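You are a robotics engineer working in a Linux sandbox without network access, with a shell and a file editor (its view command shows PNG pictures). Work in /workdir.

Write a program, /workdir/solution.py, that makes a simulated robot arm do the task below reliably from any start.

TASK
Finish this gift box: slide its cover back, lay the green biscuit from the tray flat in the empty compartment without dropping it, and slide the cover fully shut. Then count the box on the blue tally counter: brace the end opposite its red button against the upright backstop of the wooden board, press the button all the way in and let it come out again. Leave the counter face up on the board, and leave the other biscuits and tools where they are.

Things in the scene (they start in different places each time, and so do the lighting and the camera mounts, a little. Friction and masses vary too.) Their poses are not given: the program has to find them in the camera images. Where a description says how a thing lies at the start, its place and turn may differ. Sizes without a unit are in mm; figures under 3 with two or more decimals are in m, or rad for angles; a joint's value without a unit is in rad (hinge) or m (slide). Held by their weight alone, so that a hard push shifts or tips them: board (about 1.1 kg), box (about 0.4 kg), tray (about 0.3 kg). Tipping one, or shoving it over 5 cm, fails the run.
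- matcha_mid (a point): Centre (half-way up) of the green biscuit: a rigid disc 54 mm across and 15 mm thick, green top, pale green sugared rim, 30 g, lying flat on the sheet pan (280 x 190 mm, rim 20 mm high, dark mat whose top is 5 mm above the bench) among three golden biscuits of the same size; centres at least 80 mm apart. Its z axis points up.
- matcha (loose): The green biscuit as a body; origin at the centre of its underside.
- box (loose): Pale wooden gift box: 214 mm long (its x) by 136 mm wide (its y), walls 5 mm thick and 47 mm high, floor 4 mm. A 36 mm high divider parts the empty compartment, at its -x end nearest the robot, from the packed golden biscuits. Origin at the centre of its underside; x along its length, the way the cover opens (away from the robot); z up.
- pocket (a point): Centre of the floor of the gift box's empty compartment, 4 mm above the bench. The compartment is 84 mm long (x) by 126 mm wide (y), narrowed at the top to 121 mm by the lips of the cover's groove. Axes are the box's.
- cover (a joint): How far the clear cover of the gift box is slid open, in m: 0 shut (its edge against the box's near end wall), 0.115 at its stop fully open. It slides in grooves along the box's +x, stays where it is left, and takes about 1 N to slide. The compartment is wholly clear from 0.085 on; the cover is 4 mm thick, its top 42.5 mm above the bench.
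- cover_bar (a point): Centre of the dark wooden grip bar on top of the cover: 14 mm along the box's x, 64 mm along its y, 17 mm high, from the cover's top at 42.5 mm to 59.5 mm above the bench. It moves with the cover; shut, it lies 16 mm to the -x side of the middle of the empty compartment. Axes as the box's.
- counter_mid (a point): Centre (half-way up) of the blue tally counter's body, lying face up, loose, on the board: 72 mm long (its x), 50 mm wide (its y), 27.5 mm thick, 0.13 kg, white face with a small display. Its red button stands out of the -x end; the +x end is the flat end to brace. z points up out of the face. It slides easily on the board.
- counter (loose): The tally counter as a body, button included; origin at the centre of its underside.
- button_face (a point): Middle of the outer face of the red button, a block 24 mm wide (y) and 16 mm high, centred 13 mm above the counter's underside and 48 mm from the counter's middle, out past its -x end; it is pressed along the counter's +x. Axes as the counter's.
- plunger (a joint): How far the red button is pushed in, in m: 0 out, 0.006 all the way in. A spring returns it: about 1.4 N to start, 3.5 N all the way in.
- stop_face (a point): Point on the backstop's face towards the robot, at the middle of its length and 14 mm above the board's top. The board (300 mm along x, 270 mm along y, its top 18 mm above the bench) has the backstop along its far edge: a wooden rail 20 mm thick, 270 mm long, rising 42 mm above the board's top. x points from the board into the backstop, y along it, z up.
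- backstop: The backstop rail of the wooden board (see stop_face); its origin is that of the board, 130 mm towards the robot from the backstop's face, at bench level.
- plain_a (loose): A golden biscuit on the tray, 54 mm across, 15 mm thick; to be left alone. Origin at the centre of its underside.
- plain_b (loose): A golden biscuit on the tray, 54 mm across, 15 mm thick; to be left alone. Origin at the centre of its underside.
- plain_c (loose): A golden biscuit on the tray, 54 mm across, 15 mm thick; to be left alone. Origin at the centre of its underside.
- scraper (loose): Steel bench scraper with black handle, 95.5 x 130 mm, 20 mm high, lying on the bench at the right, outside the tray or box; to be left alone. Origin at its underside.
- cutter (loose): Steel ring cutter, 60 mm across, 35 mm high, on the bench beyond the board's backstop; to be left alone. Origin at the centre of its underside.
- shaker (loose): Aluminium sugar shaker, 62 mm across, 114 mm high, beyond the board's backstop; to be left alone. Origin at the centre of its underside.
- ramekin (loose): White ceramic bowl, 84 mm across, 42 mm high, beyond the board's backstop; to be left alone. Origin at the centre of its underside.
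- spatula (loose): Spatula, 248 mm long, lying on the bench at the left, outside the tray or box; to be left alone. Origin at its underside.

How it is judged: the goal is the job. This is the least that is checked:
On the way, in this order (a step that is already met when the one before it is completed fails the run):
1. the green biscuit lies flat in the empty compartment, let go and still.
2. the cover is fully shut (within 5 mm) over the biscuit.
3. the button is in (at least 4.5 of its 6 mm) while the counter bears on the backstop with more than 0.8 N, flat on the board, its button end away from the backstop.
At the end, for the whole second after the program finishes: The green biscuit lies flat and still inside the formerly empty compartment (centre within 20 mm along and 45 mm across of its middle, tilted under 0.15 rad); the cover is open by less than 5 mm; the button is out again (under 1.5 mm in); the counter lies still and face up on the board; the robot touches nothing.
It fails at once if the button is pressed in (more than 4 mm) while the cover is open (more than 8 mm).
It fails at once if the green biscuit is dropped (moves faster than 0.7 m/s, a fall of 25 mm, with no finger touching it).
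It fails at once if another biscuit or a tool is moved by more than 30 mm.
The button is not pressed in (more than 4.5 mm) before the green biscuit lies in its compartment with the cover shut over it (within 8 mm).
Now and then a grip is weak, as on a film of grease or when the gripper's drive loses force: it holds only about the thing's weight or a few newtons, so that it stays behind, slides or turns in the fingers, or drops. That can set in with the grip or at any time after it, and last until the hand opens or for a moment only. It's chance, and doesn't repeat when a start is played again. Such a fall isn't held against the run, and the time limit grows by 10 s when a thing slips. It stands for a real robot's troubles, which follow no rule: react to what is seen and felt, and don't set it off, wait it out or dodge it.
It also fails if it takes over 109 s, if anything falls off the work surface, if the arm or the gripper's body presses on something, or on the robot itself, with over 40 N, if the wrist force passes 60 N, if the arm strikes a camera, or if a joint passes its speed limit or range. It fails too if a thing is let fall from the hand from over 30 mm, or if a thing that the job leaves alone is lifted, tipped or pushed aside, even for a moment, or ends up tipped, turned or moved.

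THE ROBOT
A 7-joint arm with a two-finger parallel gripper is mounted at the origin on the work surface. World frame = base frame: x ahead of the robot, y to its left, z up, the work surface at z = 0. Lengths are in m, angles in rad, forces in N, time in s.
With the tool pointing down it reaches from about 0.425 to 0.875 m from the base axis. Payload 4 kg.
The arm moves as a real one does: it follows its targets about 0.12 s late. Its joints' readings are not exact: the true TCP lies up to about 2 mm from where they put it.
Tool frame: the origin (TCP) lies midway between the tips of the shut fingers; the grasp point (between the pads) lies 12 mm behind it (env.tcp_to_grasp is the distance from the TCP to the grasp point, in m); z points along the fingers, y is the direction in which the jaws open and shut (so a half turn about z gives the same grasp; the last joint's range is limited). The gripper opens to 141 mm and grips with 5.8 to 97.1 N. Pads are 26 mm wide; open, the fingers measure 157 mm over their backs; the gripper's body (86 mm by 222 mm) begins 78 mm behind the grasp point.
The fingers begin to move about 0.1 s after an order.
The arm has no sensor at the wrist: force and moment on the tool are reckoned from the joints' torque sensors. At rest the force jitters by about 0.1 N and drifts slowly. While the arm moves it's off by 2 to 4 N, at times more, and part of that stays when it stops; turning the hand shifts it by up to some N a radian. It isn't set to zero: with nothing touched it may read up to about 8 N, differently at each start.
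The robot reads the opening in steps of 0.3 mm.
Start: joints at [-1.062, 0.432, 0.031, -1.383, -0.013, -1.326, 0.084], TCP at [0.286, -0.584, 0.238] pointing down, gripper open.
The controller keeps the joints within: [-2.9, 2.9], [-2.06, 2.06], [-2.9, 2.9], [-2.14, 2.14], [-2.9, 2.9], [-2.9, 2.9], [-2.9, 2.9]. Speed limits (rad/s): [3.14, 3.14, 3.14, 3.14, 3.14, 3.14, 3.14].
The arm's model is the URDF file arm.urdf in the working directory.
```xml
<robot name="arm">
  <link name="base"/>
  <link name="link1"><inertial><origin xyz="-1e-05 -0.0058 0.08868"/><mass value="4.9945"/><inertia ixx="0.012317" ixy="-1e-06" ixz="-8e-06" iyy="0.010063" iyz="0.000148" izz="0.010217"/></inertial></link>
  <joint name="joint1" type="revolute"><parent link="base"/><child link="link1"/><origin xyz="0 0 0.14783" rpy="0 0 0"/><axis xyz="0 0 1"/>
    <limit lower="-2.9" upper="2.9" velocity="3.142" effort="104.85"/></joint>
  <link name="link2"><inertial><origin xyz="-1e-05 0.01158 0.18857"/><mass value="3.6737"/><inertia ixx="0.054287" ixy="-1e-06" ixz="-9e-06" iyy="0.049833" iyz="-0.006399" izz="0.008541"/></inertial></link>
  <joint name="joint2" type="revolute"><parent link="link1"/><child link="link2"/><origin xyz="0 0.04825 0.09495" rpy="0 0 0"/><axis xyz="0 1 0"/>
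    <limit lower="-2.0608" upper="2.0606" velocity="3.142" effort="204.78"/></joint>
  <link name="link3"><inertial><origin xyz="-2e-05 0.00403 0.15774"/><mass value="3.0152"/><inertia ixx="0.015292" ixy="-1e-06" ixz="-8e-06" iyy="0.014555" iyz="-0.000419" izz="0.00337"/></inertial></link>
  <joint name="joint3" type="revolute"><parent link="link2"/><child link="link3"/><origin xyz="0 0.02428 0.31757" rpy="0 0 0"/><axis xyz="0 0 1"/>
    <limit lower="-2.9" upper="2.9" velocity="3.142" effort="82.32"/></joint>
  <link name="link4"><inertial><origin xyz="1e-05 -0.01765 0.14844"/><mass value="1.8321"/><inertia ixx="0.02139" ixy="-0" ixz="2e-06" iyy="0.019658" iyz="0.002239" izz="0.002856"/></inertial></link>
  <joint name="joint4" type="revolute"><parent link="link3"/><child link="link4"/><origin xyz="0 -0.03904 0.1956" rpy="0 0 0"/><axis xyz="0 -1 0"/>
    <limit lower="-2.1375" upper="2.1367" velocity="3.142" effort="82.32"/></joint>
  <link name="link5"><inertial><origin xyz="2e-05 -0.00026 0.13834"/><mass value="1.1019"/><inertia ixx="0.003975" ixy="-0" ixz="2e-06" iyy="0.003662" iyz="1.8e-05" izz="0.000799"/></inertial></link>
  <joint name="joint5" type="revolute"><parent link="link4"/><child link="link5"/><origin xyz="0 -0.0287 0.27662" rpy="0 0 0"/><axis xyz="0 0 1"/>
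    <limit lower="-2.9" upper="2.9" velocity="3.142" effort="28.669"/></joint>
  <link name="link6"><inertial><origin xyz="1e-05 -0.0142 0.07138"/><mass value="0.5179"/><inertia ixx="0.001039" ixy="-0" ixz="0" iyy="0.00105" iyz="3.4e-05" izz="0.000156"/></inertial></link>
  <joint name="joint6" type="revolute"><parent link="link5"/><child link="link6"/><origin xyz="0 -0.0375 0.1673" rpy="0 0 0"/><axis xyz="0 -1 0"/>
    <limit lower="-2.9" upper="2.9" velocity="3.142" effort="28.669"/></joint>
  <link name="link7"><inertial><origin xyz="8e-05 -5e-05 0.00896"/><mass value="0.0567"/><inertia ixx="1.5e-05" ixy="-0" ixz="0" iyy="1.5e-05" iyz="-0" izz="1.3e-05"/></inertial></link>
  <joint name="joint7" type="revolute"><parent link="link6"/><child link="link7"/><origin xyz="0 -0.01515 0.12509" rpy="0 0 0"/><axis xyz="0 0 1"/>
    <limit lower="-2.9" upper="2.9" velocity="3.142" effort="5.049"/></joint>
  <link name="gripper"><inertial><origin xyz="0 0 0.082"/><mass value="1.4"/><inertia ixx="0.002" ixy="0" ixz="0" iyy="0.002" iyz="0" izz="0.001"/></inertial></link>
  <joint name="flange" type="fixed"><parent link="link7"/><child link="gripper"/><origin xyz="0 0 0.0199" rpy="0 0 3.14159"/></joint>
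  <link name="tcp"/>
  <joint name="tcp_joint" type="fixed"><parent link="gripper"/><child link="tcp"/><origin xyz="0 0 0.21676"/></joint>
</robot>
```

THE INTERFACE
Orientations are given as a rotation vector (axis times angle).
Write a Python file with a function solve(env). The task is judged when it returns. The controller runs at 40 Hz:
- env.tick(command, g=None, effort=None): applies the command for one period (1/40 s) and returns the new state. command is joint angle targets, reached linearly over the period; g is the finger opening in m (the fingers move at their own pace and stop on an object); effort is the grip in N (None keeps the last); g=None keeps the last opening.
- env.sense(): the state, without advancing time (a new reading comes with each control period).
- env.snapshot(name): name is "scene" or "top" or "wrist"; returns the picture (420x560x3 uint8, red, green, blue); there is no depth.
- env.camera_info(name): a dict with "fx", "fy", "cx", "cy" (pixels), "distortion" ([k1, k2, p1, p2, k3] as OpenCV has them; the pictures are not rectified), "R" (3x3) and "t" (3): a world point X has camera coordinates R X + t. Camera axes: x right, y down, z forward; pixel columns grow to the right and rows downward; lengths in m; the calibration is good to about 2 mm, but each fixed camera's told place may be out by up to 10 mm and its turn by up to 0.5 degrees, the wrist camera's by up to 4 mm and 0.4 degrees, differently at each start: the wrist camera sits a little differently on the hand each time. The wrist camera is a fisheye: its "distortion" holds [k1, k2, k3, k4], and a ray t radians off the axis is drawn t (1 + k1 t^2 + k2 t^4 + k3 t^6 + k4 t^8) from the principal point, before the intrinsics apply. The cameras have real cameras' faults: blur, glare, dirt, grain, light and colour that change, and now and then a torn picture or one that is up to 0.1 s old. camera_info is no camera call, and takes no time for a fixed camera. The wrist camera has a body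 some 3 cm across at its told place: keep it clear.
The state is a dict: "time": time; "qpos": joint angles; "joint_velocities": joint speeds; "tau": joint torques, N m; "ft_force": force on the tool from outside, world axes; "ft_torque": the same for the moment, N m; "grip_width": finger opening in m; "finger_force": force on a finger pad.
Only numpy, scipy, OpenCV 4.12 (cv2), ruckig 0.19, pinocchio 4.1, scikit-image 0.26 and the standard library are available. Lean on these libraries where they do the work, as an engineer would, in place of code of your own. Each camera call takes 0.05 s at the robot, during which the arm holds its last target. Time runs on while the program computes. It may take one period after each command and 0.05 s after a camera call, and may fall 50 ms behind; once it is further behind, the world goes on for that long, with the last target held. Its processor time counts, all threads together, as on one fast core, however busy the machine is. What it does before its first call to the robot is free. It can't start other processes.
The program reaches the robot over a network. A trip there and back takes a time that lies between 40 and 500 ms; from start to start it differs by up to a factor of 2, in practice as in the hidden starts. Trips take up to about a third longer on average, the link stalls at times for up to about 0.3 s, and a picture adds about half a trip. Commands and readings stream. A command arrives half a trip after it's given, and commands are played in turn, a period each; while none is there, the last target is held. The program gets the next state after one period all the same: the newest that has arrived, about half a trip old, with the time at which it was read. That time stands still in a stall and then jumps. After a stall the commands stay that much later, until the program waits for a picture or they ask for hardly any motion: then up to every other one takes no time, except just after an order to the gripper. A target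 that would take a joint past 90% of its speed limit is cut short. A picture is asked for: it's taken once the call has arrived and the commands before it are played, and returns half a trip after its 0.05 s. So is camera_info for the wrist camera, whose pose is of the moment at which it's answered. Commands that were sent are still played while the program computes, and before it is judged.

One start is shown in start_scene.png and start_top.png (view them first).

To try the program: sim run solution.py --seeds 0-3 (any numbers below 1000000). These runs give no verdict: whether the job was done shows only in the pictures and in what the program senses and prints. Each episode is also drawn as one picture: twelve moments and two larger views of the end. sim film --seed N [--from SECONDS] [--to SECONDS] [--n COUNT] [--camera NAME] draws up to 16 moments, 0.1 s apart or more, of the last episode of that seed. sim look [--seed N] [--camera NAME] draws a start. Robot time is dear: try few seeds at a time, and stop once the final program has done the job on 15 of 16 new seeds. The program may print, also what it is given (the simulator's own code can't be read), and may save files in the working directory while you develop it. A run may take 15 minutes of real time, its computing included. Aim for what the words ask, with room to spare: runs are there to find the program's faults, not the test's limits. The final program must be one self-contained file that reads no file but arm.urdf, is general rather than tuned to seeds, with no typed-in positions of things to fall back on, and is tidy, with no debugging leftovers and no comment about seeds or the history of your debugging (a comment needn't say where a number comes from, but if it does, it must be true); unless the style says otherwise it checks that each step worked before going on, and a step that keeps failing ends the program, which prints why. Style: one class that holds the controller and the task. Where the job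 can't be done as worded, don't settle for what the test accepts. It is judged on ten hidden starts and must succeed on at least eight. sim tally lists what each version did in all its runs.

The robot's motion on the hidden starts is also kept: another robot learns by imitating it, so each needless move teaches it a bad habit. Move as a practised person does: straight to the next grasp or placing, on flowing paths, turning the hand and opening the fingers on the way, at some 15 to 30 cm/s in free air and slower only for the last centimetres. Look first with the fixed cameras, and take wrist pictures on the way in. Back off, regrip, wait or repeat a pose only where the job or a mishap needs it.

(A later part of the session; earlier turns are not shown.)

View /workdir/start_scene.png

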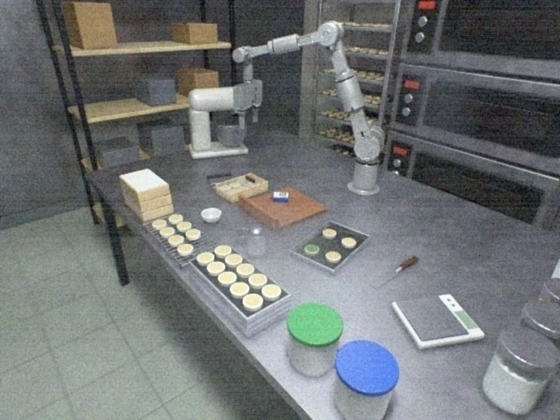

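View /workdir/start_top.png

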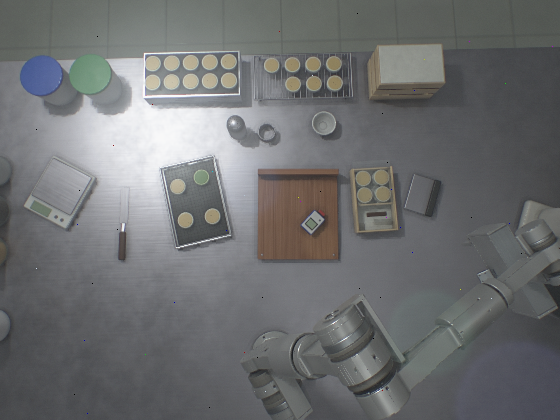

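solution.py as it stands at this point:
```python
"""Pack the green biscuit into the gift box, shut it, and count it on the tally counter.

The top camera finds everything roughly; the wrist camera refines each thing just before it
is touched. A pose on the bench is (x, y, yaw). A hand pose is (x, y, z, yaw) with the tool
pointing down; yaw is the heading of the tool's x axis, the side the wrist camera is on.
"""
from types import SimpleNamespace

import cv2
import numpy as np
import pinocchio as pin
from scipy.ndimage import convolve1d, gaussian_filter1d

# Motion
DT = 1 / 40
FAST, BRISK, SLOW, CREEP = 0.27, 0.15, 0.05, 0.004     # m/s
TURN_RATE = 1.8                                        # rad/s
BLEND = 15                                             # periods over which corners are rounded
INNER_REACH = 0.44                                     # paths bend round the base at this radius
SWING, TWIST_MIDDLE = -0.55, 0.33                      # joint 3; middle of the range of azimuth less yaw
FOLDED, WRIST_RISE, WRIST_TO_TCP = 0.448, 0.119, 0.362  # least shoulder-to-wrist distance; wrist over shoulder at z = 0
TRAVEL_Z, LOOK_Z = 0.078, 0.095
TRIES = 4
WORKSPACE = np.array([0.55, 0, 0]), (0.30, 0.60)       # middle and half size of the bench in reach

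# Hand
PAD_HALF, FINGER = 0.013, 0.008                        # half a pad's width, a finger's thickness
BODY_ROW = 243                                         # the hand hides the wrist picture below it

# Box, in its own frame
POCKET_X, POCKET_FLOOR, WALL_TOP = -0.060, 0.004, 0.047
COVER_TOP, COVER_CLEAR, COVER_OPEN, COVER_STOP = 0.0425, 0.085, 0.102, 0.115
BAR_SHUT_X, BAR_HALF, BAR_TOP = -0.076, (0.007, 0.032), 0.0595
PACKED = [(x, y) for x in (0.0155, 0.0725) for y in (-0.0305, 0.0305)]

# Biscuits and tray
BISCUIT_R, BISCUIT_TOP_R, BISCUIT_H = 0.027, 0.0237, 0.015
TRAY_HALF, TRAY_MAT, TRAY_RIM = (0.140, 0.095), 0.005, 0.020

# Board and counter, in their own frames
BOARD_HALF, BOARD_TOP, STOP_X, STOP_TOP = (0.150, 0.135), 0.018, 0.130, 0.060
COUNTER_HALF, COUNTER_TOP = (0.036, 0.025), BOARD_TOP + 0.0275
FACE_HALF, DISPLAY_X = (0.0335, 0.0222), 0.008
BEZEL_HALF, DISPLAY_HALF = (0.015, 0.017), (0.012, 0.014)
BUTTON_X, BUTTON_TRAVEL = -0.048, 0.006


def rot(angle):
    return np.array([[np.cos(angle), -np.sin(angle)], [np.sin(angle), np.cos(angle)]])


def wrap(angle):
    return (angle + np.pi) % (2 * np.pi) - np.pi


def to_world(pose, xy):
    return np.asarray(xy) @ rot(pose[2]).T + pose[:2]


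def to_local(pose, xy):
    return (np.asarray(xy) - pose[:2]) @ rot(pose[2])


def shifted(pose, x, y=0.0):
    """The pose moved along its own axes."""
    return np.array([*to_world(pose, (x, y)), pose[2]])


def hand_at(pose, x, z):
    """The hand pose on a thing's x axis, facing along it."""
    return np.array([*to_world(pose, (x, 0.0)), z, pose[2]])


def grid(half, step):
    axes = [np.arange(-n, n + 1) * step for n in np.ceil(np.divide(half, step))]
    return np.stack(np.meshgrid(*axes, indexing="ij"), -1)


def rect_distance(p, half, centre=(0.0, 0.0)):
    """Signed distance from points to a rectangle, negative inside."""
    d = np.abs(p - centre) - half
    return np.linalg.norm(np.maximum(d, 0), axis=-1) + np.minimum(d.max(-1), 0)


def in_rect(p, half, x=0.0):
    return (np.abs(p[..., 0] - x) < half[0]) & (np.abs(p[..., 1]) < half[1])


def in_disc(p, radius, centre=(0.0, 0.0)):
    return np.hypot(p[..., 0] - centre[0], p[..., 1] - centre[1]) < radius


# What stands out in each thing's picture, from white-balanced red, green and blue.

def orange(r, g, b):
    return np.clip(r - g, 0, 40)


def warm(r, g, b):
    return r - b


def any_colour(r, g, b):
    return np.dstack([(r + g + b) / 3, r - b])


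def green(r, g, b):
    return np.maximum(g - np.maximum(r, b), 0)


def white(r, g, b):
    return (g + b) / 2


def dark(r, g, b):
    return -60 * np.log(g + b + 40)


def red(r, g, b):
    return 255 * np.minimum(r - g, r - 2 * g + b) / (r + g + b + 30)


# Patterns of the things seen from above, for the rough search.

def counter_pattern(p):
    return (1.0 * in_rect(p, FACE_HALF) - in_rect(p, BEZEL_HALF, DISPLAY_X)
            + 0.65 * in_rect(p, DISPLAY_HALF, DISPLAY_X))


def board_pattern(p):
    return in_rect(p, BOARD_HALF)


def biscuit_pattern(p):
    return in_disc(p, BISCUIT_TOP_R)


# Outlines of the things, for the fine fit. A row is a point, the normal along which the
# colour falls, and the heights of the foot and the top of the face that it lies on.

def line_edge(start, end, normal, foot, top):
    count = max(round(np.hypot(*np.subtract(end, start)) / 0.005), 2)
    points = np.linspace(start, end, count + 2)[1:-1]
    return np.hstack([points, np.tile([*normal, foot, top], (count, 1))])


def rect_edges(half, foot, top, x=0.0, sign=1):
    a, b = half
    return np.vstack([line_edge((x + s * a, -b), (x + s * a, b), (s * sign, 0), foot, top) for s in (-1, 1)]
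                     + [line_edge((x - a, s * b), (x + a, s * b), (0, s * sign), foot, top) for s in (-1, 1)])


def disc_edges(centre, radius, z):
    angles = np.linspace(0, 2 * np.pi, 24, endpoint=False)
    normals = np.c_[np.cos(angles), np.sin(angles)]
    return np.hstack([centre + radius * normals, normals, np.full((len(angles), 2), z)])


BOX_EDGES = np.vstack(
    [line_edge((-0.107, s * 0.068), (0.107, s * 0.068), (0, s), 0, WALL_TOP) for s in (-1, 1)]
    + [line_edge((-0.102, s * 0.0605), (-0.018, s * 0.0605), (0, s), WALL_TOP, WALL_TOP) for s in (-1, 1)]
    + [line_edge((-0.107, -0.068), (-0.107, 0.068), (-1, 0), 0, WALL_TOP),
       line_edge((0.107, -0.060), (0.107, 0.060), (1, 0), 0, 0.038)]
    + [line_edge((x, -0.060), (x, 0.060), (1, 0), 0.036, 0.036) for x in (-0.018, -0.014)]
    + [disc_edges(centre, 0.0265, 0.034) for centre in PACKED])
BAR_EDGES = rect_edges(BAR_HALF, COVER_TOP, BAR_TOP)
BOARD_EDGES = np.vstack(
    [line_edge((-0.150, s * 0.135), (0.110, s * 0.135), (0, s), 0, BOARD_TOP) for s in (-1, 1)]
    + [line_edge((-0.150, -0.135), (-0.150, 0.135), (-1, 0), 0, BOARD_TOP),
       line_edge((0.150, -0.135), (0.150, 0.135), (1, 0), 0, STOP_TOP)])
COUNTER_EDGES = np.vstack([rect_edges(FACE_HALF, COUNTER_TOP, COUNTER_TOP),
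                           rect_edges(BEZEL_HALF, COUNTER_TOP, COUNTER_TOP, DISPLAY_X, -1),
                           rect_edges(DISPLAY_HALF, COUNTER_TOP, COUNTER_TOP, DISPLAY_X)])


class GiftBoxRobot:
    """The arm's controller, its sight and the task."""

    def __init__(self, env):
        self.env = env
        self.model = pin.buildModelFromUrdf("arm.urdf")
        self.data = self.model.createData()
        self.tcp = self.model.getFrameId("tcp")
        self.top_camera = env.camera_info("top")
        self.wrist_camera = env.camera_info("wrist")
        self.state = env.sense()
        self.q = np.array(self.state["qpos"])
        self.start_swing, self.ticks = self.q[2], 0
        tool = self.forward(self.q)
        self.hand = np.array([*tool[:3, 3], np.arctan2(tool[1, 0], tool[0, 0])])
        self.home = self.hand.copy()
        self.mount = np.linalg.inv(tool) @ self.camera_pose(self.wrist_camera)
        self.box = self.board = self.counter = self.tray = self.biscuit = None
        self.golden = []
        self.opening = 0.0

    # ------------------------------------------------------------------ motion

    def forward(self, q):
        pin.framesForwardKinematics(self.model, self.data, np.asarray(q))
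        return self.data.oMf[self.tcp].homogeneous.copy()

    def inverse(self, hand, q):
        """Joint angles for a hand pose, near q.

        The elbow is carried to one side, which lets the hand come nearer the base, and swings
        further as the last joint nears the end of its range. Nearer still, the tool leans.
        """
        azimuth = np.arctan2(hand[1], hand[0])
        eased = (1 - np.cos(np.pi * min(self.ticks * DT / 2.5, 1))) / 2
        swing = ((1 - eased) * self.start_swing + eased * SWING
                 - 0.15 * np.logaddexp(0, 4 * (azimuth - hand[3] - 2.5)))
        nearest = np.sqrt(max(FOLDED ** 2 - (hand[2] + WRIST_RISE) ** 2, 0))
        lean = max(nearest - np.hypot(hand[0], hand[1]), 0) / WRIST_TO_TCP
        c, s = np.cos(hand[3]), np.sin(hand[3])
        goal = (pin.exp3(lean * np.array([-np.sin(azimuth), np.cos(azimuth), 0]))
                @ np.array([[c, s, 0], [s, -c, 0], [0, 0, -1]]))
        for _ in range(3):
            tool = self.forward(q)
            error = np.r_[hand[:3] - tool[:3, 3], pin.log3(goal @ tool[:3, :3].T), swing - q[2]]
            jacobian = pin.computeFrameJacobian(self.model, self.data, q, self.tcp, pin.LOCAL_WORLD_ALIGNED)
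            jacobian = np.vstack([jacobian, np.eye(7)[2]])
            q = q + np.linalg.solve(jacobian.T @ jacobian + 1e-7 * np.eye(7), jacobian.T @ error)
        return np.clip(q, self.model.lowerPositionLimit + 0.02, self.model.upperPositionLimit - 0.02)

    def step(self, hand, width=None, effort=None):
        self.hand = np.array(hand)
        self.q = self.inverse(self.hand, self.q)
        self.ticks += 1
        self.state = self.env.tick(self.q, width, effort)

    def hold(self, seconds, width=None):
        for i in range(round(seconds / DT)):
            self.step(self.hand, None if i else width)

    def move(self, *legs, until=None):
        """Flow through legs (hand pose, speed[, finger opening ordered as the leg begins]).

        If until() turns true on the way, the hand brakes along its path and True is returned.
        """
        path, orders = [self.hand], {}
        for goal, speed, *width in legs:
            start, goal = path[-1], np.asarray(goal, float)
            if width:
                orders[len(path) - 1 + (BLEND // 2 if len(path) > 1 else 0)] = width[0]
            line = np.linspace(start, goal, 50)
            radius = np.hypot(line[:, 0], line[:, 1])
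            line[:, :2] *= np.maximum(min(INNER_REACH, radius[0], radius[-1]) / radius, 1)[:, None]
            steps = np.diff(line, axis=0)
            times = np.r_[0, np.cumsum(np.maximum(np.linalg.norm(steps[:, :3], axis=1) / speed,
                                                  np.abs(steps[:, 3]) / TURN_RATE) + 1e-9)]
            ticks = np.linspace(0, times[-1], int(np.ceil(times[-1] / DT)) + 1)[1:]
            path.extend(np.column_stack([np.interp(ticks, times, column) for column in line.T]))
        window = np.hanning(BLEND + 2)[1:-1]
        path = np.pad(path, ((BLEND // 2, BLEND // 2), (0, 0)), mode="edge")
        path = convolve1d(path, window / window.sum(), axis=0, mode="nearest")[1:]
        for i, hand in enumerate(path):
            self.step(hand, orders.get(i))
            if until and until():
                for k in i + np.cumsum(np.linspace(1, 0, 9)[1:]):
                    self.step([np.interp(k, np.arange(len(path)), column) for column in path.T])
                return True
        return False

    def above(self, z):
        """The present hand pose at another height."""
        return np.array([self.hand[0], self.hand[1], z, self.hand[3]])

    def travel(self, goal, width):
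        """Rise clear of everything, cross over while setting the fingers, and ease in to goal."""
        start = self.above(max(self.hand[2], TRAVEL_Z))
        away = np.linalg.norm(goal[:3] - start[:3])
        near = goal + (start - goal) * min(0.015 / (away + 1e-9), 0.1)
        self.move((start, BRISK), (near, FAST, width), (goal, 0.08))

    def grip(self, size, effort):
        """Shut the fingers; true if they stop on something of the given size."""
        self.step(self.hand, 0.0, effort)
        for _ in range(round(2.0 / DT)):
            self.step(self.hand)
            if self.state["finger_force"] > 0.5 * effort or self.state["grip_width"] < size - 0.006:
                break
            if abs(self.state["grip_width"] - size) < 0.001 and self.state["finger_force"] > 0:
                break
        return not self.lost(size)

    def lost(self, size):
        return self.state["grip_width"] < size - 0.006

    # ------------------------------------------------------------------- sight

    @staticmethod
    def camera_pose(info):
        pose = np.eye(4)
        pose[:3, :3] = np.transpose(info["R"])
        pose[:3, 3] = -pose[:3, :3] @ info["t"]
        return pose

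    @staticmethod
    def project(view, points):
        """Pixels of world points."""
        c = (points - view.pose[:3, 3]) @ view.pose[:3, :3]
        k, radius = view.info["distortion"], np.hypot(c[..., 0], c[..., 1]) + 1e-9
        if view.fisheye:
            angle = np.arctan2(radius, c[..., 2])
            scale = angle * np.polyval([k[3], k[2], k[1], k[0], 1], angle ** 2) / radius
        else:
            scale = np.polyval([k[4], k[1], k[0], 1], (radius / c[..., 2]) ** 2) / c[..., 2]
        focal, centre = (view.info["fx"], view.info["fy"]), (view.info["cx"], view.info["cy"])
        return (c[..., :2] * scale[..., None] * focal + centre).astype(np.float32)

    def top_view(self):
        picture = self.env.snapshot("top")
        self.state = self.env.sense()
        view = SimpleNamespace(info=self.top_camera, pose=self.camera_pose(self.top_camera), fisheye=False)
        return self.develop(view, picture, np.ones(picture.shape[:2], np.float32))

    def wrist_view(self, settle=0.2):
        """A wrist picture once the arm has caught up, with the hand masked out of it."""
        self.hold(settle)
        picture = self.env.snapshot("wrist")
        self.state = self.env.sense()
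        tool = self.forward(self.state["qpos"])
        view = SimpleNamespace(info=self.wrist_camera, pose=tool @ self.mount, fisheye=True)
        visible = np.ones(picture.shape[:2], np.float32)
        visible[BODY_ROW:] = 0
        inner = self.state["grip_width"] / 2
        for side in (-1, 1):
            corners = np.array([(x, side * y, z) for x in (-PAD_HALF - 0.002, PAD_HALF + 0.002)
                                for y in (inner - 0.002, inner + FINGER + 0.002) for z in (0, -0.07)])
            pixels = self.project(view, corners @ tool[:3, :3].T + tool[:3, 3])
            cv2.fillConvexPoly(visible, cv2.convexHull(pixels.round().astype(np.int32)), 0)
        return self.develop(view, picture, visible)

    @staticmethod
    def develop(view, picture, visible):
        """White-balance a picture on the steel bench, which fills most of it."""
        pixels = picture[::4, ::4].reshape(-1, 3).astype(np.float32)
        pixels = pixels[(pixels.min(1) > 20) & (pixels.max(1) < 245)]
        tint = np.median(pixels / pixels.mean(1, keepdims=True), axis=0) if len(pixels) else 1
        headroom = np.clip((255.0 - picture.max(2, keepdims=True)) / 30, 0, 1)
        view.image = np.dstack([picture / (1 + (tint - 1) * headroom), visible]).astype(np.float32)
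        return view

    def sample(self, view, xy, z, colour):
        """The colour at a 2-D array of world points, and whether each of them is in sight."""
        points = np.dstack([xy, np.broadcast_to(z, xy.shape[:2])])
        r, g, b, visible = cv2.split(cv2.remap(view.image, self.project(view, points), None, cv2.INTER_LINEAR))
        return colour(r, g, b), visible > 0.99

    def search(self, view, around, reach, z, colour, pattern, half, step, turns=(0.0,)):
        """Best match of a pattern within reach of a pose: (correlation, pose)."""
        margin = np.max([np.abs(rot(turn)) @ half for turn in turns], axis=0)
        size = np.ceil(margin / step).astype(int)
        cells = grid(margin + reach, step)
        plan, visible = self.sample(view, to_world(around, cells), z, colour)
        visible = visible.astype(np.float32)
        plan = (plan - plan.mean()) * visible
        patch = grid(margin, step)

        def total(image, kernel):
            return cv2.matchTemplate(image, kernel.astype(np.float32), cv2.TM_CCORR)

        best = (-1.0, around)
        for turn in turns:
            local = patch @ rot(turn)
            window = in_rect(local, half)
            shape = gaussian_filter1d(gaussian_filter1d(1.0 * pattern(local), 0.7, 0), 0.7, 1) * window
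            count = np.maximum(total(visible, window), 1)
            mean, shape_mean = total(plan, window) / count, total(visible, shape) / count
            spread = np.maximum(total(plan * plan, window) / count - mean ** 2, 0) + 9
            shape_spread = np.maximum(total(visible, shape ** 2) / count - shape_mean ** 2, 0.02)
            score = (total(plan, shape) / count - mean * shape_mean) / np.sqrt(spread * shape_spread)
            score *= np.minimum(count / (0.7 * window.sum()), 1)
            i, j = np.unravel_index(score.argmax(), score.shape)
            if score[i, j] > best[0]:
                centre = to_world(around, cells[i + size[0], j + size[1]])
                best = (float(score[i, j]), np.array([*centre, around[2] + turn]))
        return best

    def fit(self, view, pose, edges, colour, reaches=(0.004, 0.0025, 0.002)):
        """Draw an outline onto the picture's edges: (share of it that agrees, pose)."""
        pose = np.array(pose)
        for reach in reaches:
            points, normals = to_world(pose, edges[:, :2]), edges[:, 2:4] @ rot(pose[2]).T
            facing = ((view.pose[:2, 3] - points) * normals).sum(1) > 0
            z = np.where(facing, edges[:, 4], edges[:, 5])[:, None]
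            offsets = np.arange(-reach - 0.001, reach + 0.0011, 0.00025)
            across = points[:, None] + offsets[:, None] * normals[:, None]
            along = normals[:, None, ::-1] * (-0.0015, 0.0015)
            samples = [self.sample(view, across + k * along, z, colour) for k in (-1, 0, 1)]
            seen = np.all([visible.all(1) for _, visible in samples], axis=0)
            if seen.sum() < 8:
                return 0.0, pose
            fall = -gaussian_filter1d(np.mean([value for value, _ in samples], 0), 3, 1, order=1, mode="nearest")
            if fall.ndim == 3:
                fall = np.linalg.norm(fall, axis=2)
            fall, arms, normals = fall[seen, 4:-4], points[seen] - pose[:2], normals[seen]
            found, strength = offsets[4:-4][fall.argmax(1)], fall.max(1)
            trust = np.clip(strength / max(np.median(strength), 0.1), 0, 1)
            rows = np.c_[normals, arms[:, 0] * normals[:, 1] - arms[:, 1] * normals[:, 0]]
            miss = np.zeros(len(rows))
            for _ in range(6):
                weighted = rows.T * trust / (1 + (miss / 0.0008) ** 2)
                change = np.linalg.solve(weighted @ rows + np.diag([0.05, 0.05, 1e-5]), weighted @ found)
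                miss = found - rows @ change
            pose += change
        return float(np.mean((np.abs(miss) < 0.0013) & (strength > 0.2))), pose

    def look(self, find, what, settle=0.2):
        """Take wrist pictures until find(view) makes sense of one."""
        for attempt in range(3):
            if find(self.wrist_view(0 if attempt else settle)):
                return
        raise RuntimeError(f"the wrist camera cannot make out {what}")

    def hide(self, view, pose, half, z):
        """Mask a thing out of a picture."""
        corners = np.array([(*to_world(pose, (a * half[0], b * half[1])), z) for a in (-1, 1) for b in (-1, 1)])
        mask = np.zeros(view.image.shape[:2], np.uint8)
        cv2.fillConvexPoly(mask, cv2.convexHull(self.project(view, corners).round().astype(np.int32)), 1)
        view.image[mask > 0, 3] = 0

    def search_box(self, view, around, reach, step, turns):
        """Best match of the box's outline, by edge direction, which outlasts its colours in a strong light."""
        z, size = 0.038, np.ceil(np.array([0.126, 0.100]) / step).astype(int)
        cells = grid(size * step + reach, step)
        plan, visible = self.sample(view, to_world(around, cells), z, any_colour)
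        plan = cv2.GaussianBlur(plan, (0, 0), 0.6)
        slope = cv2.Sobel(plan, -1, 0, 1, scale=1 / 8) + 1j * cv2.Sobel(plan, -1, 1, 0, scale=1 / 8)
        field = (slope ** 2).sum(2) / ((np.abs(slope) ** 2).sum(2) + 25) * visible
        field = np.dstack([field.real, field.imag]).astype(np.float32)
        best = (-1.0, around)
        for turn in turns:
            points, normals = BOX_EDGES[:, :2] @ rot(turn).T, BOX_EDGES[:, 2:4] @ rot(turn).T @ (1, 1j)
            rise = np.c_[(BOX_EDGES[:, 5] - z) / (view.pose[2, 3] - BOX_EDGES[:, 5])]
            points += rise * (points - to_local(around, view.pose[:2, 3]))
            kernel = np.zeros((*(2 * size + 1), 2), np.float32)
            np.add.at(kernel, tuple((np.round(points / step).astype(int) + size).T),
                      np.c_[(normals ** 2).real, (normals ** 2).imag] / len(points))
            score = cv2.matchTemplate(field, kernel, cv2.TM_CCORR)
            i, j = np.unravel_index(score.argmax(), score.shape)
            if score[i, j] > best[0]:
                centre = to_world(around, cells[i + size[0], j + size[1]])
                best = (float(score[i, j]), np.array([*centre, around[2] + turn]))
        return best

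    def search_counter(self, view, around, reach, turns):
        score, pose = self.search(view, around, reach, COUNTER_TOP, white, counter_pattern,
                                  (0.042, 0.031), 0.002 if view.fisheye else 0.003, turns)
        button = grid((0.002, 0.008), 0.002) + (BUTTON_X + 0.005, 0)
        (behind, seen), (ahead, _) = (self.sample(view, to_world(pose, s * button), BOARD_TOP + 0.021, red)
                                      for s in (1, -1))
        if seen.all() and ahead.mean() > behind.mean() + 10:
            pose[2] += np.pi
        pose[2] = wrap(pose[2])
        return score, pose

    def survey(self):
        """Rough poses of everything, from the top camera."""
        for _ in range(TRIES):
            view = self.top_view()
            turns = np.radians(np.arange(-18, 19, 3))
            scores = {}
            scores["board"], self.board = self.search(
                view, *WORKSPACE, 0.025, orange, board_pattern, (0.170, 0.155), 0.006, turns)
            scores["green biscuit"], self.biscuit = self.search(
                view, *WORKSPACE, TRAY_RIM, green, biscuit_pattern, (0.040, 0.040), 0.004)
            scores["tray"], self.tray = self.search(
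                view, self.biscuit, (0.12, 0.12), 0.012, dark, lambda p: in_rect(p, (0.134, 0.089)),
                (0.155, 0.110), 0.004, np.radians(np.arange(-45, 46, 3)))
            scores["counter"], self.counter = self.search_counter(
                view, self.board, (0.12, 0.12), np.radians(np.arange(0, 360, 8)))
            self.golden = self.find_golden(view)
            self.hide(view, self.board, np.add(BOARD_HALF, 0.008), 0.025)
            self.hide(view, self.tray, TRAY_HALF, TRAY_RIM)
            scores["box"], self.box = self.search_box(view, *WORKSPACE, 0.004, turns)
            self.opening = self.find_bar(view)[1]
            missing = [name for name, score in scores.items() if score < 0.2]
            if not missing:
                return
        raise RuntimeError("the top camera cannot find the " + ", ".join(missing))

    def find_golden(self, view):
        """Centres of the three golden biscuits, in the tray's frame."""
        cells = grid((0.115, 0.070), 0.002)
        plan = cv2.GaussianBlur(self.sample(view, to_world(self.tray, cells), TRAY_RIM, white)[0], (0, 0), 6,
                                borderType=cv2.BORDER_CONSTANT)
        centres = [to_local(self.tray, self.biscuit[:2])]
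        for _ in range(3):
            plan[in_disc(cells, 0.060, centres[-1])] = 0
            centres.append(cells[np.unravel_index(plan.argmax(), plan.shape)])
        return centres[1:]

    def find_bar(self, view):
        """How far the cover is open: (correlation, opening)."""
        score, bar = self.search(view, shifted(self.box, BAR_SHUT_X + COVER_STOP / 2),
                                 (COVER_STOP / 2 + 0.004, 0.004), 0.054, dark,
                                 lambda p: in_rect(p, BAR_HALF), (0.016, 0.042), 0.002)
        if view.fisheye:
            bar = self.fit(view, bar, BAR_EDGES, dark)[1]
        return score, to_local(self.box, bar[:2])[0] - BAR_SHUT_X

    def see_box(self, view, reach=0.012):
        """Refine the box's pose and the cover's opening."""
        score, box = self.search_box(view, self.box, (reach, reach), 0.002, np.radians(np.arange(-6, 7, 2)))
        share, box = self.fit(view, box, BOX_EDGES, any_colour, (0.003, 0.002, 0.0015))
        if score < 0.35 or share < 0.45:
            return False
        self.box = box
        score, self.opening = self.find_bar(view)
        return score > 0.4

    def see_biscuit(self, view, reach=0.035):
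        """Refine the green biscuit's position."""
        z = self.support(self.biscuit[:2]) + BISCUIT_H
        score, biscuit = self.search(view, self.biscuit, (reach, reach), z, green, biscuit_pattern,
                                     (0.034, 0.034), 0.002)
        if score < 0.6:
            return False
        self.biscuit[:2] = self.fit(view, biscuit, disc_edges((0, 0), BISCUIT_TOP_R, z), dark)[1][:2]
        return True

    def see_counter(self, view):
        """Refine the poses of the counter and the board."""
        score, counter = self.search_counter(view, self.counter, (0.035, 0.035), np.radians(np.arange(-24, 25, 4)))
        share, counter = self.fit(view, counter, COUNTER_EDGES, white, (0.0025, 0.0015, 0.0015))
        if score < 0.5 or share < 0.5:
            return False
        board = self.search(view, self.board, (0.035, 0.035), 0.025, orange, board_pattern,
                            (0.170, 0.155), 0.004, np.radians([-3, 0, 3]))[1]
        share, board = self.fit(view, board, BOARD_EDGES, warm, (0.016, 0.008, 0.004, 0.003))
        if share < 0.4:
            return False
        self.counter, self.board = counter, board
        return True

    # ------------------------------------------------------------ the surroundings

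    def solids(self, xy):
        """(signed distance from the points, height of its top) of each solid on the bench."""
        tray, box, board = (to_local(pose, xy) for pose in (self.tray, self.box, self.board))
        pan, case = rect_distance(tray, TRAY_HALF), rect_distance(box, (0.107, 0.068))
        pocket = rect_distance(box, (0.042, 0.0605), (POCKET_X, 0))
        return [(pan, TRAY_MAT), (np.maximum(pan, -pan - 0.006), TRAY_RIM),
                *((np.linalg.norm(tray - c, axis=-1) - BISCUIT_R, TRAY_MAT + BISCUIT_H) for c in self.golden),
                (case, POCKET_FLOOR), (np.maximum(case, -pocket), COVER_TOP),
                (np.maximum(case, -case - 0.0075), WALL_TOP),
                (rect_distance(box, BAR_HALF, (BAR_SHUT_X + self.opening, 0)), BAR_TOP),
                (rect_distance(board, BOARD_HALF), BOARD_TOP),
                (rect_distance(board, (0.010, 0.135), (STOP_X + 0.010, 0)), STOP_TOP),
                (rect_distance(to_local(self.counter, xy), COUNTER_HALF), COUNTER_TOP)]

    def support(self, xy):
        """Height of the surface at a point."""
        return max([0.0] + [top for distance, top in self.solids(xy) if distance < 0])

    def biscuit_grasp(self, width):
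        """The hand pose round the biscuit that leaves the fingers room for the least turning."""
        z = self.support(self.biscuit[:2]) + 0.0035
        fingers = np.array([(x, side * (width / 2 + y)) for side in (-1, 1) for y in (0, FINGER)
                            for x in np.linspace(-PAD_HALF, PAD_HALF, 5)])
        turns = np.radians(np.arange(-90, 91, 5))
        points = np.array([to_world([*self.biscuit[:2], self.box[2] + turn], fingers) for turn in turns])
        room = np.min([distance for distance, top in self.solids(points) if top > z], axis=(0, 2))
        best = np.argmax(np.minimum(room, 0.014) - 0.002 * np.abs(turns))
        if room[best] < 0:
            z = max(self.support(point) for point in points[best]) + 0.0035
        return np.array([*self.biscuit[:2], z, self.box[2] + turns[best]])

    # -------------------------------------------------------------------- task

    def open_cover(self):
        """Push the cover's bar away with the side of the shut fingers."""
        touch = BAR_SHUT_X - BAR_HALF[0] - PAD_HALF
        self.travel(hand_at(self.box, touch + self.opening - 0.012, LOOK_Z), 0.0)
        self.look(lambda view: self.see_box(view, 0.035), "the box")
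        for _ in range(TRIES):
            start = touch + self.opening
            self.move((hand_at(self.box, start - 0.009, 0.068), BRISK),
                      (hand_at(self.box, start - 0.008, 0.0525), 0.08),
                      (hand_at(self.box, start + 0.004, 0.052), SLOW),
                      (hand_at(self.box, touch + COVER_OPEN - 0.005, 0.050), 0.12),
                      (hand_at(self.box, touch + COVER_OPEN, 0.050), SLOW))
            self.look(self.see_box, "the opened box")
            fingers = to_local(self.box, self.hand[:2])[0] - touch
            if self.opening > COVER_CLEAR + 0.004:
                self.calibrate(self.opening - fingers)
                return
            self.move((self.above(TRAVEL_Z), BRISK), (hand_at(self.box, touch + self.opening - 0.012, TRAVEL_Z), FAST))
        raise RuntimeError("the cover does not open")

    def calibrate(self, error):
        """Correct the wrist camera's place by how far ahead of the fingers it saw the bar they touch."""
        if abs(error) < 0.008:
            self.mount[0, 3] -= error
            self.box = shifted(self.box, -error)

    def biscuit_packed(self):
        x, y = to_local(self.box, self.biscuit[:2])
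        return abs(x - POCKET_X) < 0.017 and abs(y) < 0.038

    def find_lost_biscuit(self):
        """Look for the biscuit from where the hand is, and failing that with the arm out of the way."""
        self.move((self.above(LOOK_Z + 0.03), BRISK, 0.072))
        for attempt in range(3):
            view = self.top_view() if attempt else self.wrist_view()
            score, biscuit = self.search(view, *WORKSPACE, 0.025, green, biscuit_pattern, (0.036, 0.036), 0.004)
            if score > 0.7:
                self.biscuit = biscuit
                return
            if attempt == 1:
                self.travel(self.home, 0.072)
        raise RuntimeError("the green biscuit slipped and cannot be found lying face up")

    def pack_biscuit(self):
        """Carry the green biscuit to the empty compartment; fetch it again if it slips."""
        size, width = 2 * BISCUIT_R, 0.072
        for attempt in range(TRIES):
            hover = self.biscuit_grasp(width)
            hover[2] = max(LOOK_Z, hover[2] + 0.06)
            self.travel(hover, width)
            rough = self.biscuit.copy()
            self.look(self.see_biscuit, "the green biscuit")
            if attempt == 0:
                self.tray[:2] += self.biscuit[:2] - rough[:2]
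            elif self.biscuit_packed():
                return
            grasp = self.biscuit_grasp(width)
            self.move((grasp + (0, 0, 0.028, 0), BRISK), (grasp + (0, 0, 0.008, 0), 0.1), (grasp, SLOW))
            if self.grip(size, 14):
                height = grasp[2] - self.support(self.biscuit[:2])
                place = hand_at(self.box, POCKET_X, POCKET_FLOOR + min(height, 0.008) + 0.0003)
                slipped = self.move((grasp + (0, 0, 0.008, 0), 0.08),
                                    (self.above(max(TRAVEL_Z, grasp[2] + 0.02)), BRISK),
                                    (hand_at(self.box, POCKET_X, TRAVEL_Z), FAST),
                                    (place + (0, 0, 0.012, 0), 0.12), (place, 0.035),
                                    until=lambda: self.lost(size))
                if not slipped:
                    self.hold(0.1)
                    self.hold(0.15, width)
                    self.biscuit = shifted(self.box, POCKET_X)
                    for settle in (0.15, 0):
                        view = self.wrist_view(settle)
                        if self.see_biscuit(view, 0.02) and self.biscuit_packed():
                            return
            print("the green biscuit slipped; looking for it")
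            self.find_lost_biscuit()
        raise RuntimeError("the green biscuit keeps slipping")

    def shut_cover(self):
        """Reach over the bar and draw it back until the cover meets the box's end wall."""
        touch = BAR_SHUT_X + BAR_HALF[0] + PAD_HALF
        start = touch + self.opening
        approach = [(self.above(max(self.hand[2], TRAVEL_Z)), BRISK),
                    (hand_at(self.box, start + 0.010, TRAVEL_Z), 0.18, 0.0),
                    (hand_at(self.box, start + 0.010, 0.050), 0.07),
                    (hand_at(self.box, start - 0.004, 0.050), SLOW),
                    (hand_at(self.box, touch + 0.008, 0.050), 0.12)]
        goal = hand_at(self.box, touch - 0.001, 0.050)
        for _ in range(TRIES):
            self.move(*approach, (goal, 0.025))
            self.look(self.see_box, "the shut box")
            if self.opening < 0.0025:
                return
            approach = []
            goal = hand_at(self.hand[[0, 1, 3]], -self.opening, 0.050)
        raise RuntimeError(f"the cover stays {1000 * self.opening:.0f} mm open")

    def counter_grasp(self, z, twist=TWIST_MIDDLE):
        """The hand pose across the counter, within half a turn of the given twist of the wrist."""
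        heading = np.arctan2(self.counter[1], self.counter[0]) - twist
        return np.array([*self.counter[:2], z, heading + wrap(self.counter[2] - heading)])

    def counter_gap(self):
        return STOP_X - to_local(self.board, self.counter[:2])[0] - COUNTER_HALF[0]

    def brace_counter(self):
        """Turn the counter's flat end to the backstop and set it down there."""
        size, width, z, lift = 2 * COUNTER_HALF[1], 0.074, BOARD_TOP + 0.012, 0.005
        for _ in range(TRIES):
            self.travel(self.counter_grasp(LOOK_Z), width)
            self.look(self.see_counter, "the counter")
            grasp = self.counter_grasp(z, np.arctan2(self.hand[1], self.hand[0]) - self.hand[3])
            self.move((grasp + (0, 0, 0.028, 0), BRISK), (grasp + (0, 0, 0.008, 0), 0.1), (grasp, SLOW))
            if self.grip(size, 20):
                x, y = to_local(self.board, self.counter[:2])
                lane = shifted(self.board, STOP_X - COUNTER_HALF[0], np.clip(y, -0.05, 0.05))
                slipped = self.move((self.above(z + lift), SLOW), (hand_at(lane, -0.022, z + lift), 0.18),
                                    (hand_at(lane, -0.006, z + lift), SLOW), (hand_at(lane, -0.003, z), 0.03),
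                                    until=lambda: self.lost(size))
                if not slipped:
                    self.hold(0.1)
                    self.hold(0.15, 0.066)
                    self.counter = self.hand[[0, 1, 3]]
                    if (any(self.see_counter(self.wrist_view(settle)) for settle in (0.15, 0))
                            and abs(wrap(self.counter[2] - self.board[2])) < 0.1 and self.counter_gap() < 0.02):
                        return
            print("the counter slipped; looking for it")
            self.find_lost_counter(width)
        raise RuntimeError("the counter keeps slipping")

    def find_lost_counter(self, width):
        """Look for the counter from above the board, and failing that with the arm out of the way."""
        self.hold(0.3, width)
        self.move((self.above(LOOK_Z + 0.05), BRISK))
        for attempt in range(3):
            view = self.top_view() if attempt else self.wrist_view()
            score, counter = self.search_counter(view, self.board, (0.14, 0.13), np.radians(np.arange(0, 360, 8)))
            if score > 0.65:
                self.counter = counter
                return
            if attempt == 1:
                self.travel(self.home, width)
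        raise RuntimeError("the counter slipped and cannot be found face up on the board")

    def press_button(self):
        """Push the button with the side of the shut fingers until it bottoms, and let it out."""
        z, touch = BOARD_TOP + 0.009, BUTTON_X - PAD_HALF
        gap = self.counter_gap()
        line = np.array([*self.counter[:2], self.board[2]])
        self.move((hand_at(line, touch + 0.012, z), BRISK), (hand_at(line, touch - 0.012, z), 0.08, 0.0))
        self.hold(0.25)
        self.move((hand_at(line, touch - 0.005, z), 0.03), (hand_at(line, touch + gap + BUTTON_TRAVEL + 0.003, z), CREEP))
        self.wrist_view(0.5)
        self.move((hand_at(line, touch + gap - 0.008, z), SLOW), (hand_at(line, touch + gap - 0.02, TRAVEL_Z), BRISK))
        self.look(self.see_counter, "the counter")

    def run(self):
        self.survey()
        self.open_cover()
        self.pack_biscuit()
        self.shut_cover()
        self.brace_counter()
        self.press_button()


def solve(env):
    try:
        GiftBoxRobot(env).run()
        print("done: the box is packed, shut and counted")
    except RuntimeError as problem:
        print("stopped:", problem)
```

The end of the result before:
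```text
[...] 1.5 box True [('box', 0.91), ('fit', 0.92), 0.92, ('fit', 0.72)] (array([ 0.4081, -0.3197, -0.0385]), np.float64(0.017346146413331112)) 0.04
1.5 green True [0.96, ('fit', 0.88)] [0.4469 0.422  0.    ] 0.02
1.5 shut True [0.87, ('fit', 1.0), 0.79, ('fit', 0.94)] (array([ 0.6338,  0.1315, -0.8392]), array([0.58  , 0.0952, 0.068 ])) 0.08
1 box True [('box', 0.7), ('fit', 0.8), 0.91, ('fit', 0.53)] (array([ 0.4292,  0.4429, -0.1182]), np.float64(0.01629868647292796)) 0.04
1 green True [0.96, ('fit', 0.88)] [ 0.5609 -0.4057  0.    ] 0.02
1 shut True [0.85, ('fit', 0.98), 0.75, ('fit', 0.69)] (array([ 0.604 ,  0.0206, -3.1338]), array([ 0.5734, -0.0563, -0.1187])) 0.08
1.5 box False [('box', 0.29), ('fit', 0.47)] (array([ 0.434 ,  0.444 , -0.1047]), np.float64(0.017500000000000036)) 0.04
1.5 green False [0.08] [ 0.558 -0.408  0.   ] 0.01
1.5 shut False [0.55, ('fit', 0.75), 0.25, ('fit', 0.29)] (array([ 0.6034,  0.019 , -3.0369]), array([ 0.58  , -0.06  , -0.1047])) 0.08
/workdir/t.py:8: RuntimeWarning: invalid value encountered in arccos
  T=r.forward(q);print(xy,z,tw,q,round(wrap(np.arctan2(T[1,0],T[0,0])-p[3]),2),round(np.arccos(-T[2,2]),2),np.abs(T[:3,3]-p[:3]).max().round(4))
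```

```bash
cd /workdir; sed -i 's/if score < 0.2\]/if score < 0.35]/; s/-0.55, 0.33 /-0.55, 0.50 /; s/if score < 0.35 or share < 0.45/if score < 0.4 or share < 0.5/' solution.py
cat > wrap.py <<'E'


import pickle as _pk
class Dev(GiftBoxRobot):
    def __init__(s,env):
        s.L=[];s.shots=[];s.phase='';s.ev=[]
        class E:
            def __getattr__(_,n): return getattr(env,n)
            def snapshot(_,n):
                im=env.snapshot(n); s.shots.append(dict(name=n,img=im,st=env.sense(),phase=s.phase,hand=s.hand.copy(),mount=s.mount.copy(),pre={k:np.copy(getattr(s,k)) for k in('box','board','counter','biscuit','tray','opening')},i=len(s.L))); return im
        super().__init__(E())
    def step(s,*a,**k):
        super().step(*a,**k); s.L.append((s.phase,s.hand,s.state,s.q))
def _w(n):
    f=getattr(GiftBoxRobot,n)
    def g(s,*a,**k):
        if n in _PH: s.phase=n; print('%.1f %s'%(s.state['time'],n))
        o=f(s,*a,**k)
        if n in('fit','search','search_box'): s.ev.append(round(o[0],2))
        elif n.startswith('see_'):
            print('  %.1f'%s.state['time'],n,o,s.ev[-5:],{'see_box':lambda:(s.box.round(4),round(float(s.opening),4)),'see_biscuit':lambda:(s.biscuit.round(4),to_local(s.box,s.biscuit[:2]).round(4)),'see_counter':lambda:(s.counter.round(4),s.board.round(4),round(float(s.counter_gap()),4),to_local(s.hand[[0,1,3]],s.counter[:2]).round(4))}[n]()); s.ev=[]
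        elif n=='calibrate': print('  calib',np.round(a,4))
        elif n=='grip': print('  grip',o,s.state['grip_width'],s.state['finger_force'])
        return o
    setattr(Dev,n,g)
_PH=['survey','open_cover','pack_biscuit','shut_cover','brace_counter','press_button']
for _n in _PH+['fit','search','search_box','see_box','see_biscuit','see_counter','calibrate','grip']: _w(_n)
def solve(env):
    r=Dev(env)
    try: r.run(); print('DONE')
    except RuntimeError as p: print('STOPPED',p)
    finally:
        key='%04d'%(abs(r.top_camera['t'][0])*1e6%1e4); print('key',key)
        _pk.dump(dict(L=r.L,shots=r.shots,top=r.top_camera,wrist=r.wrist_camera),open(f'data/r_{key}.pkl','wb'))
E
cat solution.py wrap.py > dev.py; sim run dev.py --seeds 0-2
```

```text
seed 0: ran (10.56 s, 0.38 s of it while the program computed)
  peaks (forces smoothed over 0.04 s; joint_speed as a share of its limit): {'wrist_N': 3.14, 'joint_speed': 0.29}
  printed:
    0.1 survey
    0.5 open_cover
      6.1 see_box True [0.78, 0.72, 0.84, 0.88, 0.59] (array([ 0.4297,  0.4436, -0.1178]), 0.0163)
      8.4 see_box False [0.25, 0.7] (array([ 0.4297,  0.4436, -0.1178]), 0.0163)
      8.8 see_box False [0.26, 0.72] (array([ 0.4297,  0.4436, -0.1178]), 0.0163)
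      9.1 see_box False [0.26, 0.69] (array([ 0.4297,  0.4436, -0.1178]), 0.0163)
    STOPPED the wrist camera cannot make out the opened box
    key 0976
seed 1: ran (21.53 s, 0.43 s of it while the program computed)
  peaks (forces smoothed over 0.04 s; joint_speed as a share of its limit): {'wrist_N': 3.9, 'joint_speed': 0.27}
  printed:
    0.1 survey
    0.3 open_cover
      2.9 see_box True [0.94, 0.86, 0.94, 0.9, 0.69] (array([ 0.4082, -0.321 , -0.0413]), 0.0177)
      5.1 see_box True [0.49, 0.86, 0.85, 0.88] (array([ 0.4086, -0.3186, -0.0326]), 0.0996)
      calib [-0.002]
    5.1 pack_biscuit
      9.0 see_biscuit True [0.95, 1.0] (array([0.4506, 0.422 , 0.    ]), array([0.0158, 0.7416]))
      grip True 0.053663999999999996 14.04517337679863
      15.9 see_biscuit True [0.87, 1.0] (array([ 0.3503, -0.3136, -0.0326]), array([-0.0604,  0.0031]))
    15.9 shut_cover
      19.7 see_box False [0.22, 0.56] (array([ 0.4106, -0.3187, -0.0326]), 0.0996)
      19.9 see_box False [0.22, 0.59] (array([ 0.4106, -0.3187, -0.0326]), 0.0996)
      20.1 see_box False [0.22, 0.59] (array([ 0.4106, -0.3187, -0.0326]), 0.0996)
    STOPPED the wrist camera cannot make out the shut box
    key 6800
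seed 2: ran (24.05 s, 0.49 s of it while the program computed)
  peaks (forces smoothed over 0.04 s; joint_speed as a share of its limit): {'wrist_N': 6.16, 'joint_speed': 0.3}
  printed:
    0.1 survey
    0.4 open_cover
      5.4 see_box True [0.83, 0.89, 0.91, 0.81, 0.91] (array([0.3913, 0.3169, 0.0106]), 0.0191)
      7.6 see_box True [0.52, 0.86, 0.71, 0.76] (array([0.3923, 0.3185, 0.0136]), 0.0981)
      calib [-0.0029]
    7.6 pack_biscuit
      11.5 see_biscuit True [0.96, 0.88] (array([ 0.3951, -0.3619,  0.    ]), array([-0.0093, -0.6804]))
      grip True 0.053663999999999996 14.010911285877228
      18.2 see_biscuit True [0.84, 0.47] (array([0.3403, 0.3165, 0.0136]), array([-0.0549, -0.0013]))
    18.2 shut_cover
      22.0 see_box False [0.46, 0.7, 0.33, 0.62] (array([0.4061, 0.3203, 0.0012]), 0.1107)
      22.3 see_box False [0.48, 0.68, 0.32, 0.62] (array([4.062e-01, 3.204e-01, 3.000e-04]), 0.1107)
      22.6 see_box False [0.48, 0.68, 0.32, 0.62] (array([ 0.4063,  0.3201, -0.0007]), 0.1107)
    STOPPED the wrist camera cannot make out the shut box
    key 1169
seed 0 drawn, picture: /workdir/pics/film_9_0.png
seed 1 drawn, picture: /workdir/pics/film_9_1.png
seed 2 drawn, picture: /workdir/pics/film_9_2.png
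3 run
```

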